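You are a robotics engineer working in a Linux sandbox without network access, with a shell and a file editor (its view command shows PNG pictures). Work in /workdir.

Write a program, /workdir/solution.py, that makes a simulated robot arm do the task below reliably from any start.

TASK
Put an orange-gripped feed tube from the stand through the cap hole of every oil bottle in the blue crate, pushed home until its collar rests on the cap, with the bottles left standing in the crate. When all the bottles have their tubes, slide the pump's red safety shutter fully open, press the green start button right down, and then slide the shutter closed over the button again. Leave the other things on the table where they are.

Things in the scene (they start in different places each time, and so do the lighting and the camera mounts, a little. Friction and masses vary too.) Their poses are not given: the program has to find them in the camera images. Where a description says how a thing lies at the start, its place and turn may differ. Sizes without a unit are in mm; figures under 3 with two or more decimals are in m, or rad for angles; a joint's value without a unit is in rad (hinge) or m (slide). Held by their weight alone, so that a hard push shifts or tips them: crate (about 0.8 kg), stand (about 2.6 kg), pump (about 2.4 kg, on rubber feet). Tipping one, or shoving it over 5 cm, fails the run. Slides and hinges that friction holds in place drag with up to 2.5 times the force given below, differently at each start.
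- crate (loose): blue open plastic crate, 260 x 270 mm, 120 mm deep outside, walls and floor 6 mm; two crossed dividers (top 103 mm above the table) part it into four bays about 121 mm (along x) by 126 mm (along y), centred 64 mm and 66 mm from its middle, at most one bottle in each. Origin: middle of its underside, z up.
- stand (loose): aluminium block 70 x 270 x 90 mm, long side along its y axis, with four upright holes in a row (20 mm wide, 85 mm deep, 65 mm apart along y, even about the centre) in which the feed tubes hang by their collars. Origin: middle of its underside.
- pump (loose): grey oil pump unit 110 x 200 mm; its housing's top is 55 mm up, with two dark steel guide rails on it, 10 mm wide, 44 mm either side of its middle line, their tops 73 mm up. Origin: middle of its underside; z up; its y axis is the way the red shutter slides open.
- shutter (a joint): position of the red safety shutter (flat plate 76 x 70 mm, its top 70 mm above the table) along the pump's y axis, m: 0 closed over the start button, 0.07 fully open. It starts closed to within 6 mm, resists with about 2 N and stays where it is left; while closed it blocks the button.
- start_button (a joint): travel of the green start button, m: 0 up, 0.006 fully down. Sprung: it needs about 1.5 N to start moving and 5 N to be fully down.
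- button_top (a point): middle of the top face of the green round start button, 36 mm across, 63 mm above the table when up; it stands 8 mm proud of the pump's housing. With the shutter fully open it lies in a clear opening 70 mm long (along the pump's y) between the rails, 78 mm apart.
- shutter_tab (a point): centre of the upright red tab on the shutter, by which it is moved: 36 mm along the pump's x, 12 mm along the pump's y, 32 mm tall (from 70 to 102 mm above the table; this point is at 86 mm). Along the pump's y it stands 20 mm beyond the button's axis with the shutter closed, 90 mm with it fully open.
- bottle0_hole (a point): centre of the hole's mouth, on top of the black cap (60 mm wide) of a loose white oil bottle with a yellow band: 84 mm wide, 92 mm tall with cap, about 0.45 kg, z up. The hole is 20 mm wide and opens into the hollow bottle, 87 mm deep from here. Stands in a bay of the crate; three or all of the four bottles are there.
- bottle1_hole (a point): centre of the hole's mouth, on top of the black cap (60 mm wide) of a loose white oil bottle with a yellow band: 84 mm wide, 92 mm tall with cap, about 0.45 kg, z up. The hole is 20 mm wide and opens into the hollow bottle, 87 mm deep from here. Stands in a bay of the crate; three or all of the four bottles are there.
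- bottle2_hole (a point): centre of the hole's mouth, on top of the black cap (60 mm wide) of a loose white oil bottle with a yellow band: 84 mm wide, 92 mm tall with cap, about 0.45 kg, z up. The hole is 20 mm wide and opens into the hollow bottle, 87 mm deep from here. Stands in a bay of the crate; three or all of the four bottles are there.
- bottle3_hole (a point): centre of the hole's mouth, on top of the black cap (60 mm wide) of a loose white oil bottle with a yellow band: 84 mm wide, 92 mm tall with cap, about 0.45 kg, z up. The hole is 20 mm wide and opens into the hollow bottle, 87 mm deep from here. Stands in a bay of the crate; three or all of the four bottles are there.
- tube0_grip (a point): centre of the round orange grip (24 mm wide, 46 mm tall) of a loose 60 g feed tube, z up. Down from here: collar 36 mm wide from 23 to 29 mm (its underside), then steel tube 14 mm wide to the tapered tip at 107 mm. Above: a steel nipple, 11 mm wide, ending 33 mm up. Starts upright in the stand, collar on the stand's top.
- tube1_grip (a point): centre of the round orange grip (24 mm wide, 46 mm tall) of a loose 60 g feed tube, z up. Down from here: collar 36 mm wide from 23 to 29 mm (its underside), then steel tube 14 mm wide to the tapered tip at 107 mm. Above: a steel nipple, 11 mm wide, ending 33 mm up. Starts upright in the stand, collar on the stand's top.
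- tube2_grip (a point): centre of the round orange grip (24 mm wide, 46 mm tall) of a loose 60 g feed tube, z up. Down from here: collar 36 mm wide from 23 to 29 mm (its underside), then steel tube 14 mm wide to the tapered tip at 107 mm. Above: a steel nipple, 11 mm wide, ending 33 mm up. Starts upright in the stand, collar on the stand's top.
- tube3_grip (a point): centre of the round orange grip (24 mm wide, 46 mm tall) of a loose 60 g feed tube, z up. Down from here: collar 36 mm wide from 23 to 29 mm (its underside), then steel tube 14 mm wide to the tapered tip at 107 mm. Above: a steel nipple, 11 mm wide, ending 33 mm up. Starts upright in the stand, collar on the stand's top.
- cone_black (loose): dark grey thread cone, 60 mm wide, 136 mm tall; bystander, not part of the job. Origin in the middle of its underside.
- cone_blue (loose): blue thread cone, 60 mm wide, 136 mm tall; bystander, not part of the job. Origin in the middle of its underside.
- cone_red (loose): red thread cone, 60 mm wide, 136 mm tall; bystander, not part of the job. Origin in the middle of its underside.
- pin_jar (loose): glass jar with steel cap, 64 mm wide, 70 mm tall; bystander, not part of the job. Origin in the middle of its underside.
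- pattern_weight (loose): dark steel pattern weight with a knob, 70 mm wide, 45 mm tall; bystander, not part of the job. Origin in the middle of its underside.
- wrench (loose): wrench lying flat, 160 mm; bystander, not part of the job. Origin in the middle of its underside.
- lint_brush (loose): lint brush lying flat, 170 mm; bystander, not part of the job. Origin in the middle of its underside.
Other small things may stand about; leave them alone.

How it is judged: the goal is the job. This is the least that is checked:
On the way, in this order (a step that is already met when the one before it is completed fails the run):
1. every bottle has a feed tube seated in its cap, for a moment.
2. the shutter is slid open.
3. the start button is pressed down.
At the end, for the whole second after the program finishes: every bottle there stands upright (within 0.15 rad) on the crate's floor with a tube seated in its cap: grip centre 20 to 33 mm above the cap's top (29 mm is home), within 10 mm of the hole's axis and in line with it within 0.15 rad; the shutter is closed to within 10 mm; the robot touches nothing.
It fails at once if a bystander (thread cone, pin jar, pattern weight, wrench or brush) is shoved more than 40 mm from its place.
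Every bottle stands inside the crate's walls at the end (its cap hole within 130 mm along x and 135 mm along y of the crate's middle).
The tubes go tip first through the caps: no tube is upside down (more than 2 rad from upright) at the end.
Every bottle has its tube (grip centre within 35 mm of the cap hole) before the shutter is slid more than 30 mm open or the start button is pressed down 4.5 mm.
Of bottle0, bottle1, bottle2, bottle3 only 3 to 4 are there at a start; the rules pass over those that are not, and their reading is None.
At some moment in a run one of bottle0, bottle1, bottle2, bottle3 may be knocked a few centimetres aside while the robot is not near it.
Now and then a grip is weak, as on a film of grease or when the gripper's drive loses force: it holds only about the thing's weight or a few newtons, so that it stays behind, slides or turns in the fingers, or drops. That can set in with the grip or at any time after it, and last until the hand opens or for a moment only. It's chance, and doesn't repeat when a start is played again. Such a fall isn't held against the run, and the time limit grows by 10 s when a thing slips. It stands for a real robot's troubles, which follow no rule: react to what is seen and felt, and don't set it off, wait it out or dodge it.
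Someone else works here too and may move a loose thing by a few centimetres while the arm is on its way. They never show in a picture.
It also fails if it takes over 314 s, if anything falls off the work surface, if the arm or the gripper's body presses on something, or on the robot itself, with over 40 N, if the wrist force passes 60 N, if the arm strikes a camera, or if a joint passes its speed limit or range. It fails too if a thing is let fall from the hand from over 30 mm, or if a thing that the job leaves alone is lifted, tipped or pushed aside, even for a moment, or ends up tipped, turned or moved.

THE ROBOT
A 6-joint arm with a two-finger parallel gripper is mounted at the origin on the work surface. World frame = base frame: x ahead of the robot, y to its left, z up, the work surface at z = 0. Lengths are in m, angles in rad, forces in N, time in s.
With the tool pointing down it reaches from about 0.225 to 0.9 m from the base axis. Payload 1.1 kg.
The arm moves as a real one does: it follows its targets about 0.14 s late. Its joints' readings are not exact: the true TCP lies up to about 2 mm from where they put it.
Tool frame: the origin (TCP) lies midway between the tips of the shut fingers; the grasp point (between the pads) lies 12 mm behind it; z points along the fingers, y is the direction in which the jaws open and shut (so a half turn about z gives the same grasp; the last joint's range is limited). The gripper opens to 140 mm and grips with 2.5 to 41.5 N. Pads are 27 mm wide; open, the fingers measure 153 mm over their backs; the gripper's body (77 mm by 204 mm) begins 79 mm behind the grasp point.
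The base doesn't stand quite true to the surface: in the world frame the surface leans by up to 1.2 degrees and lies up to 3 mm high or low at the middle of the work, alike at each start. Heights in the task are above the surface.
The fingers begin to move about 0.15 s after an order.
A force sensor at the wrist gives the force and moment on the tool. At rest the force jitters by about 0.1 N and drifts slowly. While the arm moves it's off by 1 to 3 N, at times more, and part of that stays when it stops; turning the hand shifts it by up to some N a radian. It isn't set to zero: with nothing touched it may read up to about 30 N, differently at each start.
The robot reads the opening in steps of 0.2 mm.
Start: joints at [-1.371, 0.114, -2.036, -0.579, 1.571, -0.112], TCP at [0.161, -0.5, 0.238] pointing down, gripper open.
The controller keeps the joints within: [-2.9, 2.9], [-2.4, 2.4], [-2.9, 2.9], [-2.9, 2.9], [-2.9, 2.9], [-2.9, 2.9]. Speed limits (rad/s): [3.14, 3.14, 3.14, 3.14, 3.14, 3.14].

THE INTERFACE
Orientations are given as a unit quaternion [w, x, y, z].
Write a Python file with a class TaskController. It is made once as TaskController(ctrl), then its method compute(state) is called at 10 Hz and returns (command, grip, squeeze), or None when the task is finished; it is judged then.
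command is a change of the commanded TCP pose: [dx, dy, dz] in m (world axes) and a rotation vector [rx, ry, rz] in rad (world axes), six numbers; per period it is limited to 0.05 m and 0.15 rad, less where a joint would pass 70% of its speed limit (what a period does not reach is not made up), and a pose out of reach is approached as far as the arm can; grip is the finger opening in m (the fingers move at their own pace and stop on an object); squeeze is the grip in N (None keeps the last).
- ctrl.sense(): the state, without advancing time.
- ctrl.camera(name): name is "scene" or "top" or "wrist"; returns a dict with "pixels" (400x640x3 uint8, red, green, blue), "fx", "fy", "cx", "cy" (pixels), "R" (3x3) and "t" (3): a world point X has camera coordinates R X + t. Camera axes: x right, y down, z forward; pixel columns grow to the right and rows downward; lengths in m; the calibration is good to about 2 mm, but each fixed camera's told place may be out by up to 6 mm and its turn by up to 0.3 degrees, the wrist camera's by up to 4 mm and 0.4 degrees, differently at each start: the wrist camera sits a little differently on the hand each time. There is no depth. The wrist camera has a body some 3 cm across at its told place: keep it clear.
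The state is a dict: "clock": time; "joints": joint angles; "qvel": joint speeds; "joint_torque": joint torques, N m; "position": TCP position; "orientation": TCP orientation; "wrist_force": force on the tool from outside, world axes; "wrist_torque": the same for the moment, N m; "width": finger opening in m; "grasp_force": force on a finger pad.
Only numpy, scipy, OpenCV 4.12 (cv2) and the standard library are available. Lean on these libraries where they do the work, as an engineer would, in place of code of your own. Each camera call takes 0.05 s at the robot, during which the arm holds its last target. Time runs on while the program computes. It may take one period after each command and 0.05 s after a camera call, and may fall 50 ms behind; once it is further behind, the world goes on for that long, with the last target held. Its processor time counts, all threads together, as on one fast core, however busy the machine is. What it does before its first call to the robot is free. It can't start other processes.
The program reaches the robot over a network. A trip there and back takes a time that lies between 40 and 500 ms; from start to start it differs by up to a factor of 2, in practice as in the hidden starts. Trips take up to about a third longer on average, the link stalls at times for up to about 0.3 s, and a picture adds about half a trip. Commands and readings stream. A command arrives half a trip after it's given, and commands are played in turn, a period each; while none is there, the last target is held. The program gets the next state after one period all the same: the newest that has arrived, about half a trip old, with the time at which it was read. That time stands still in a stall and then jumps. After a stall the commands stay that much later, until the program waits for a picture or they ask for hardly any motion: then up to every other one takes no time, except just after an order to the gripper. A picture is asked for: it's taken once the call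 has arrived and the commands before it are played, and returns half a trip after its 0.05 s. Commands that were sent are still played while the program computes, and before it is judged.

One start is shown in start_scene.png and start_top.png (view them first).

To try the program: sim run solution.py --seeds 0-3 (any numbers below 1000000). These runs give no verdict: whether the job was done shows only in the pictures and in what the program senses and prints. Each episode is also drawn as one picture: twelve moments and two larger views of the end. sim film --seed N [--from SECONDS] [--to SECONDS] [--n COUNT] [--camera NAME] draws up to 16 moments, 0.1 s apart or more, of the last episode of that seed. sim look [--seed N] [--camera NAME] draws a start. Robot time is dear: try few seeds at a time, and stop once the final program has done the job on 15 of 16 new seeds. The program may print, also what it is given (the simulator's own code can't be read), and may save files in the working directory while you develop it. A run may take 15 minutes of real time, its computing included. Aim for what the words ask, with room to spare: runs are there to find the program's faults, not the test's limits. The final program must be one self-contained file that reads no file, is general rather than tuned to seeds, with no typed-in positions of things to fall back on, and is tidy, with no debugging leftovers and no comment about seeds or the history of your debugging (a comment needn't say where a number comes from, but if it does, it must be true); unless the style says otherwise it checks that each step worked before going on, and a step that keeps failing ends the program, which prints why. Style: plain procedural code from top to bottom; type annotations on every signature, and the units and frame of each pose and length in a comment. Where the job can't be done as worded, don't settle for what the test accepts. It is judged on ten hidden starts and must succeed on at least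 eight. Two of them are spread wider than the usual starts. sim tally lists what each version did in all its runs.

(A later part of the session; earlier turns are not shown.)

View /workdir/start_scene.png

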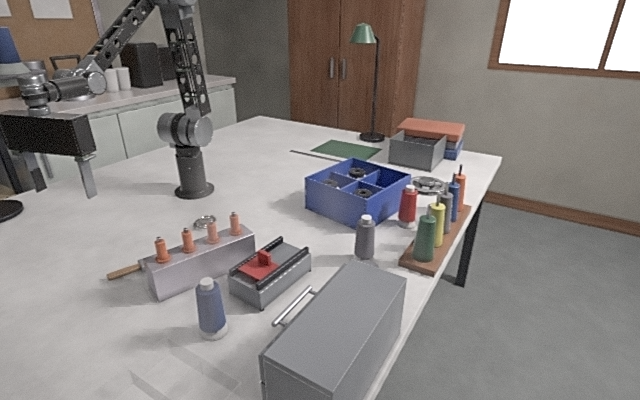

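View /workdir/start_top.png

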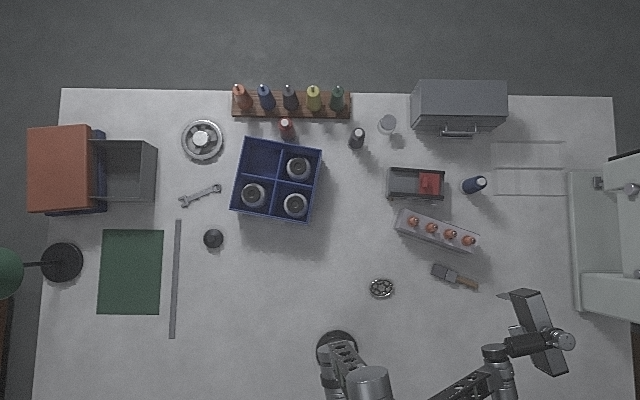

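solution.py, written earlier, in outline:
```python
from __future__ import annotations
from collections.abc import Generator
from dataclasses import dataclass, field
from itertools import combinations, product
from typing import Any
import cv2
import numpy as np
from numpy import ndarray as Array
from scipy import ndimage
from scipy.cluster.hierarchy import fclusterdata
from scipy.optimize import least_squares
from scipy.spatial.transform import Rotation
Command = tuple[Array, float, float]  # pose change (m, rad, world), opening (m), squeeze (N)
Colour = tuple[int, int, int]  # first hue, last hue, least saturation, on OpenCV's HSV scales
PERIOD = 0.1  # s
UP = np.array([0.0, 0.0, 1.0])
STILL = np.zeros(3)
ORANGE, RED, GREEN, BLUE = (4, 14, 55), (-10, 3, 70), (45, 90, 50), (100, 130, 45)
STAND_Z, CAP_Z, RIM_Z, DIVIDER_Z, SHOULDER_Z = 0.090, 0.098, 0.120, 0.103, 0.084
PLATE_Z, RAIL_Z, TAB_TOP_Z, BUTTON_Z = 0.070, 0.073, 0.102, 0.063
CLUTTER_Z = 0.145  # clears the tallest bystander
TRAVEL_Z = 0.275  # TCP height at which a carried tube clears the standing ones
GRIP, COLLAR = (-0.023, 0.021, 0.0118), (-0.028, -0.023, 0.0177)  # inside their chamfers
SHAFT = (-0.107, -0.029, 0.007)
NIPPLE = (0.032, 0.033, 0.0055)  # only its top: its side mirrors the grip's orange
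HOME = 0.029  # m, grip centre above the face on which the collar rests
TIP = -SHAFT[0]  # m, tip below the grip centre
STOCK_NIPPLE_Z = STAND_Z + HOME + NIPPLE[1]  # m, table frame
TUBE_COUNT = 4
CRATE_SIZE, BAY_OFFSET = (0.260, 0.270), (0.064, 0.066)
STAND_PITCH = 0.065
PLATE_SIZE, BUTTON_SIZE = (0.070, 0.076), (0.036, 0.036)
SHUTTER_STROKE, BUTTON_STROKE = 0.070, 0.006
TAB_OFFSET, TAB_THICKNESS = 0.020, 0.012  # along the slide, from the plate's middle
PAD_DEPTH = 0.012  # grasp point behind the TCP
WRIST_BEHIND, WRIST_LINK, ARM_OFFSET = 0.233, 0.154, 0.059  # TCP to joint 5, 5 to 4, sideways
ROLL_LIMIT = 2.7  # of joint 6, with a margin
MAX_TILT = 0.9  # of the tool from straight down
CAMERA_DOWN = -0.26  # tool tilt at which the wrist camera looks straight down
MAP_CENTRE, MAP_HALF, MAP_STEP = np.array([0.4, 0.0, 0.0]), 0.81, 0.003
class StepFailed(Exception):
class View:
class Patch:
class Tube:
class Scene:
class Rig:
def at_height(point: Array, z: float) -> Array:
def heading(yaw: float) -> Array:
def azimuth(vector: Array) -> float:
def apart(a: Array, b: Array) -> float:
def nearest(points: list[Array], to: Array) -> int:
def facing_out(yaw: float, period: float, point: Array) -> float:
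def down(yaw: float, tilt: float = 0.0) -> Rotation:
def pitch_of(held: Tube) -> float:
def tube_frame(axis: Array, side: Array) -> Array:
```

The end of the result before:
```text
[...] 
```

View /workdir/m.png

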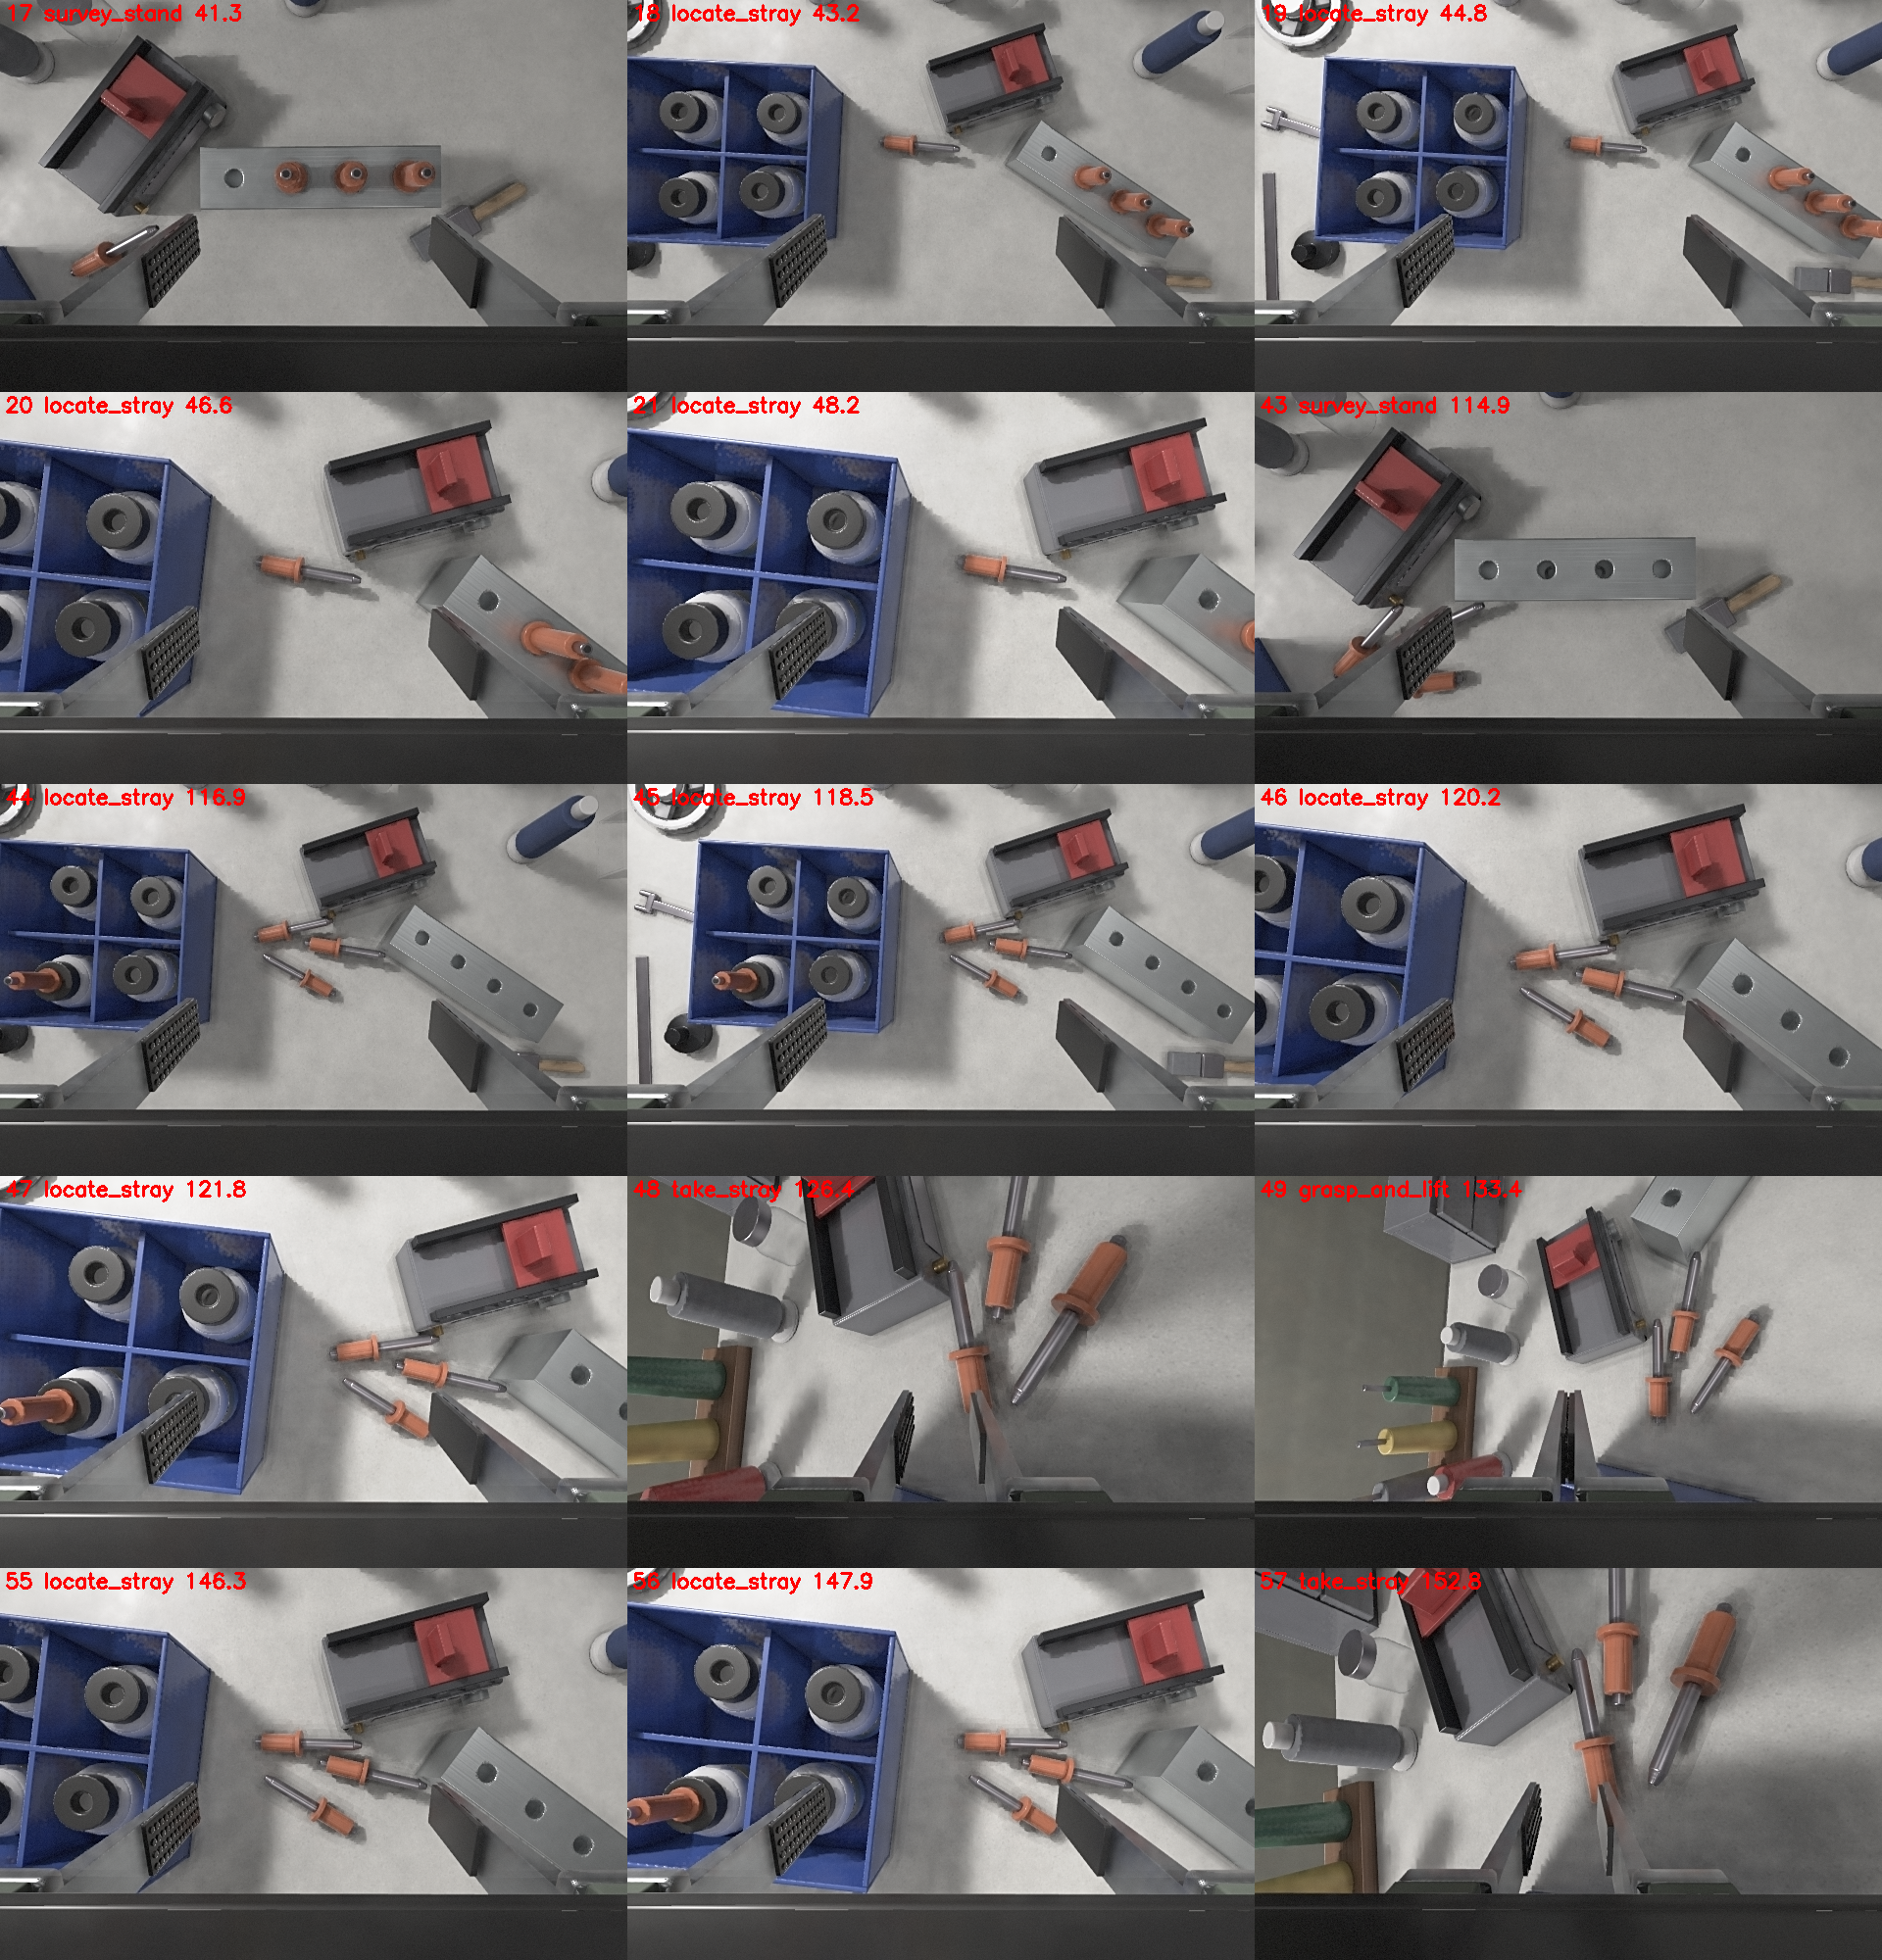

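```bash
cd /workdir; sim film --seed 5 --from 127 --to 131.5 --n 12 --camera wrist; cat > dev/a7.py <<'E'
import sys;sys.path.insert(0,'/workdir')
from solution import *
import solution as so, pickle,time,types,glob
I=[]
for f in sorted(glob.glob('dev/rec_*.pkl'))[:4]:
    L,S=pickle.load(open(f,'rb'));top=View(*[L[0][2][k] for k in('pixels','K','R','t')])
    so.picture=lambda r,n:top
    try: next(survey_table(None))
    except StopIteration as e: sc=e.value
    im=rectify(top,at_height(MAP_CENTRE,.07),MAP_HALF,MAP_STEP);im[sc.clutter,0]=255
    cv2.circle(im,((sc.clear_spot-MAP_CENTRE+MAP_HALF)[:2]/MAP_STEP).astype(int).tolist(),8,(0,255,0),2);I.append(im[:,100:500])
cv2.imwrite('m.png',np.hstack(I)[...,::-1])
E
python3 dev/a7.py
```

View /workdir/m.png

```text
picture: /workdir/pics/part_1_5.png
```

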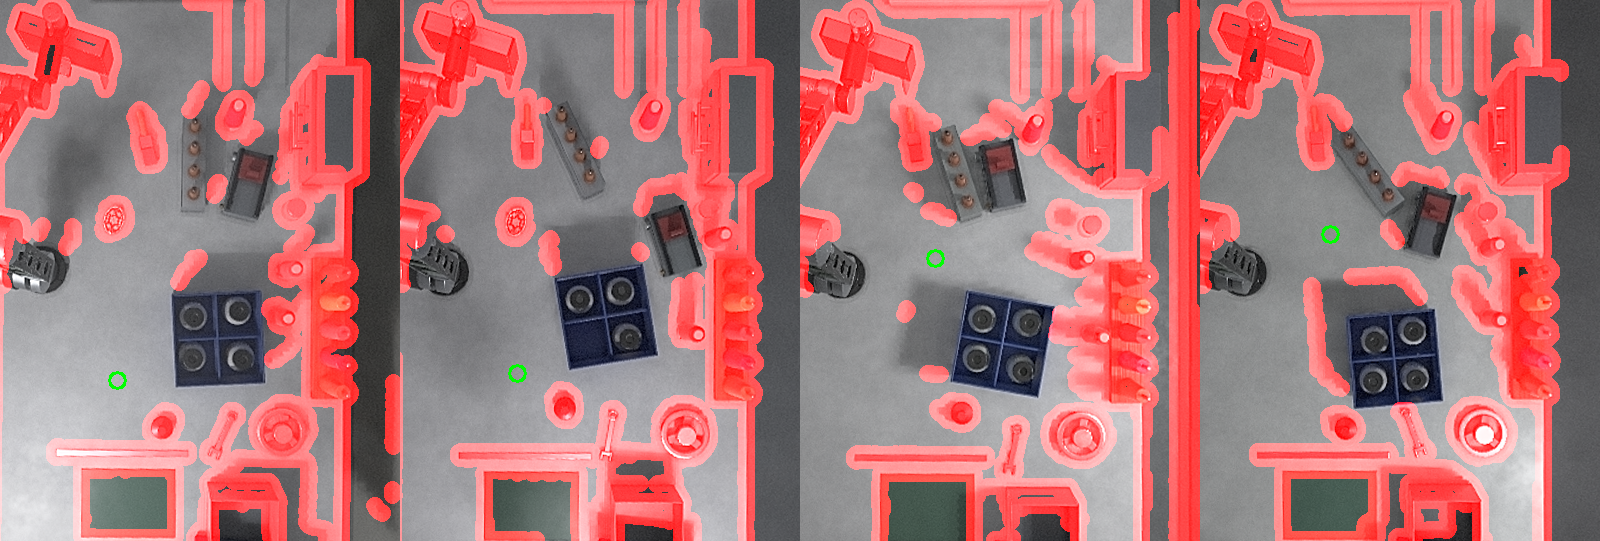

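View /workdir/pics/part_1_5.png

```bash
cd /workdir; cat > dev/a8.py <<'E'
import sys;sys.path.insert(0,'/workdir')
from solution import *
import solution as so, pickle,time,types,glob
np.set_printoptions(precision=4,suppress=True,linewidth=150)
L,S=pickle.load(open('dev/rec_164228.pkl','rb'))
V=lambda i:View(*[L[i][2][k] for k in('pixels','K','R','t')])
I=[]
for idx,p in (((20,21),[.4883,.0104,.0213]),((46,47,48),[.4795,.0098,.0224]),((55,56,57),[.4853,.0084,.0213])):
    p=np.array(p);vs=[V(i) for i in idx]
    t=fit_stray(vs,p);print(t)
    for v in vs:
        im=v.pixels.copy();px=np.dstack(np.mgrid[:400,:640][::-1]).reshape(-1,2)*1.
        d=outside_tube(v,t.centre,tube_frame(t.axis,UP),px).reshape(400,640)
        o=orange_outline(v,p,.045).astype(int);im[abs(d)<.5]=(0,255,0);im[o[:,1],o[:,0]]=(255,0,255)
        c=project(v,p).astype(int);I.append(cv2.resize(im[c[1]-50:c[1]+50,c[0]-50:c[0]+50],None,fx=4,fy=4,interpolation=0))
cv2.imwrite('m.png',np.vstack([np.hstack(I[:4]),np.hstack(I[4:])])[...,::-1])
for s in S:
  if 128<s['clock']<131.5: print(s['clock'],s['position'].round(3),s['width'],round(s['grasp_force'],2),s['wrist_force'].round(1))
E
python3 dev/a8.py
```

View /workdir/m.png

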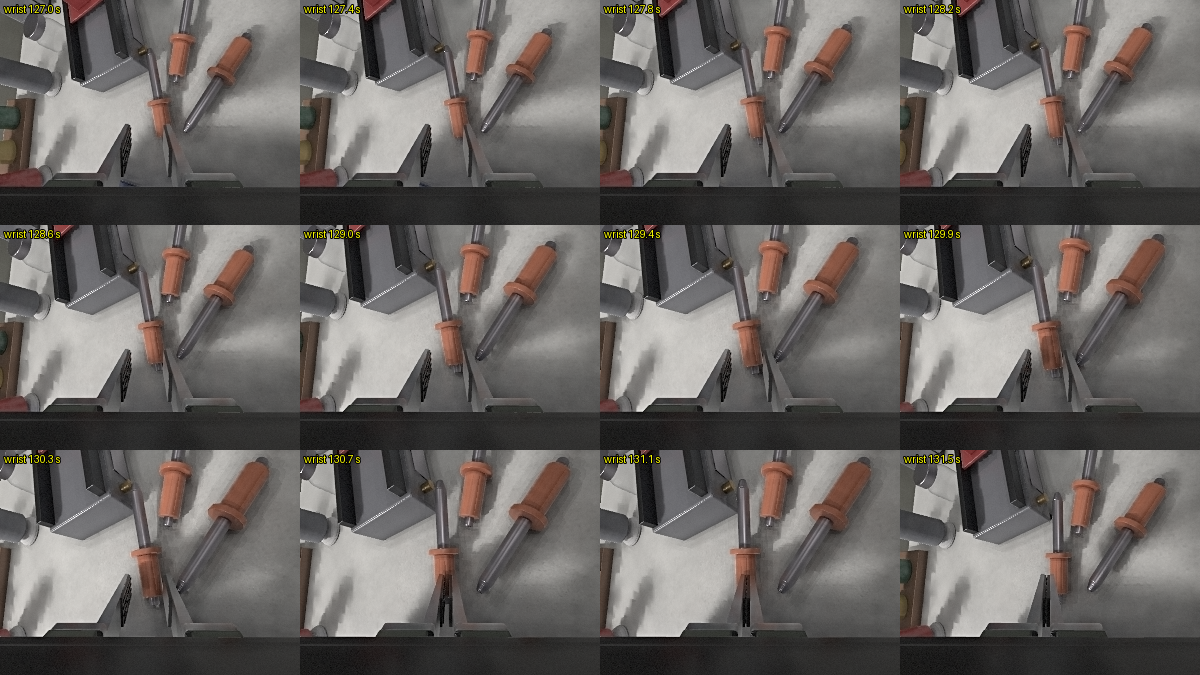

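```text
Tube(centre=array([0.4892, 0.0147, 0.0249]), axis=array([ 0.1582,  0.9586, -0.2368]))
Tube(centre=array([0.4785, 0.0139, 0.0172]), axis=array([-0.1855,  0.9823, -0.0275]))
Tube(centre=array([0.4848, 0.0128, 0.0182]), axis=array([-0.0086,  0.998 , -0.0626]))
128.1 [0.467 0.034 0.054] 0.03397 0.0 [ 1.  -8.5 -3.5]
128.1917 [0.467 0.034 0.054] 0.03397 0.0 [ 0.8 -8.6 -3.5]
128.2917 [0.467 0.034 0.054] 0.03397 0.0 [ 0.9 -8.5 -3.5]
128.3917 [0.467 0.034 0.054] 0.03397 0.0 [ 0.4 -8.6 -3.2]
128.4667 [0.468 0.033 0.052] 0.03397 0.0 [ 0.7 -8.7 -3.3]
128.5917 [0.468 0.033 0.048] 0.03397 0.0 [ 1.2 -8.2 -3.5]
128.7 [0.469 0.032 0.045] 0.03397 0.0 [ 1.  -8.5 -3.9]
128.7917 [0.469 0.032 0.043] 0.03397 0.0 [ 0.8 -8.8 -3.4]
128.8917 [0.47  0.032 0.041] 0.03397 0.0 [ 0.5 -8.7 -3.6]
128.9917 [0.47  0.031 0.039] 0.03397 0.0 [ 0.9 -8.6 -4. ]
129.0917 [0.471 0.031 0.036] 0.03397 0.0 [ 0.8 -8.2 -3.3]
129.1833 [0.471 0.03  0.033] 0.03397 0.0 [ 0.6 -8.4 -3.7]
129.2917 [0.472 0.03  0.031] 0.03397 0.0 [ 0.6 -8.3 -3.9]
129.3917 [0.472 0.03  0.031] 0.03397 0.0 [ 0.4 -8.4 -3.2]
129.475 [0.472 0.03  0.031] 0.03397 0.0 [ 0.5 -8.6 -3.3]
129.5833 [0.472 0.03  0.031] 0.03397 0.0 [ 0.7 -8.4 -3.2]
129.6833 [0.473 0.029 0.029] 0.03397 0.0 [ 0.8 -8.6 -3.7]
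129.7917 [0.475 0.028 0.026] 0.03397 0.0 [ 1.  -8.2 -3. ]
129.9 [0.476 0.027 0.024] 0.03397 0.0 [ 1.4 -8.3 -3.9]
129.9917 [0.477 0.026 0.022] 0.03397 0.0 [ 1.4 -8.2 -3.2]
130.0917 [0.478 0.025 0.02 ] 0.03397 0.0 [ 0.9 -8.5 -3.4]
130.1917 [0.479 0.025 0.019] 0.03397 0.01 [ 0.9 -8.3 -3.6]
130.2917 [0.479 0.025 0.019] 0.03397 0.01 [ 1.  -8.3 -3.8]
130.4 [0.479 0.025 0.019] 0.03397 0.01 [ 0.7 -8.3 -3.5]
130.475 [0.479 0.025 0.019] 0.03397 0.01 [ 0.7 -8.5 -3.5]
130.5917 [0.479 0.025 0.019] 0.025155 0.01 [ 0.8 -8.2 -3.6]
130.6667 [0.479 0.025 0.019] 0.010535 7.78 [-1.2 -6.8  3.5]
130.7833 [0.48  0.025 0.02 ] 0.001075 5.62 [-1.1 -6.6  6.3]
130.8667 [0.48  0.025 0.02 ] 0.00043 5.65 [-1.  -6.3  6.3]
130.9833 [0.48  0.025 0.02 ] 0.00043 5.64 [-1.  -6.2  6.3]
131.0917 [0.48  0.025 0.02 ] 0.00043 5.64 [-0.8 -6.3  6.3]
131.1917 [0.48  0.025 0.021] 0.00043 2.81 [-0.2 -7.2  0.9]
131.2833 [0.479 0.025 0.023] 0.00043 0.0 [ 0.2 -8.5 -4.5]
131.3917 [0.479 0.025 0.034] 0.00043 0.0 [ 0.9 -7.8 -3.6]
```

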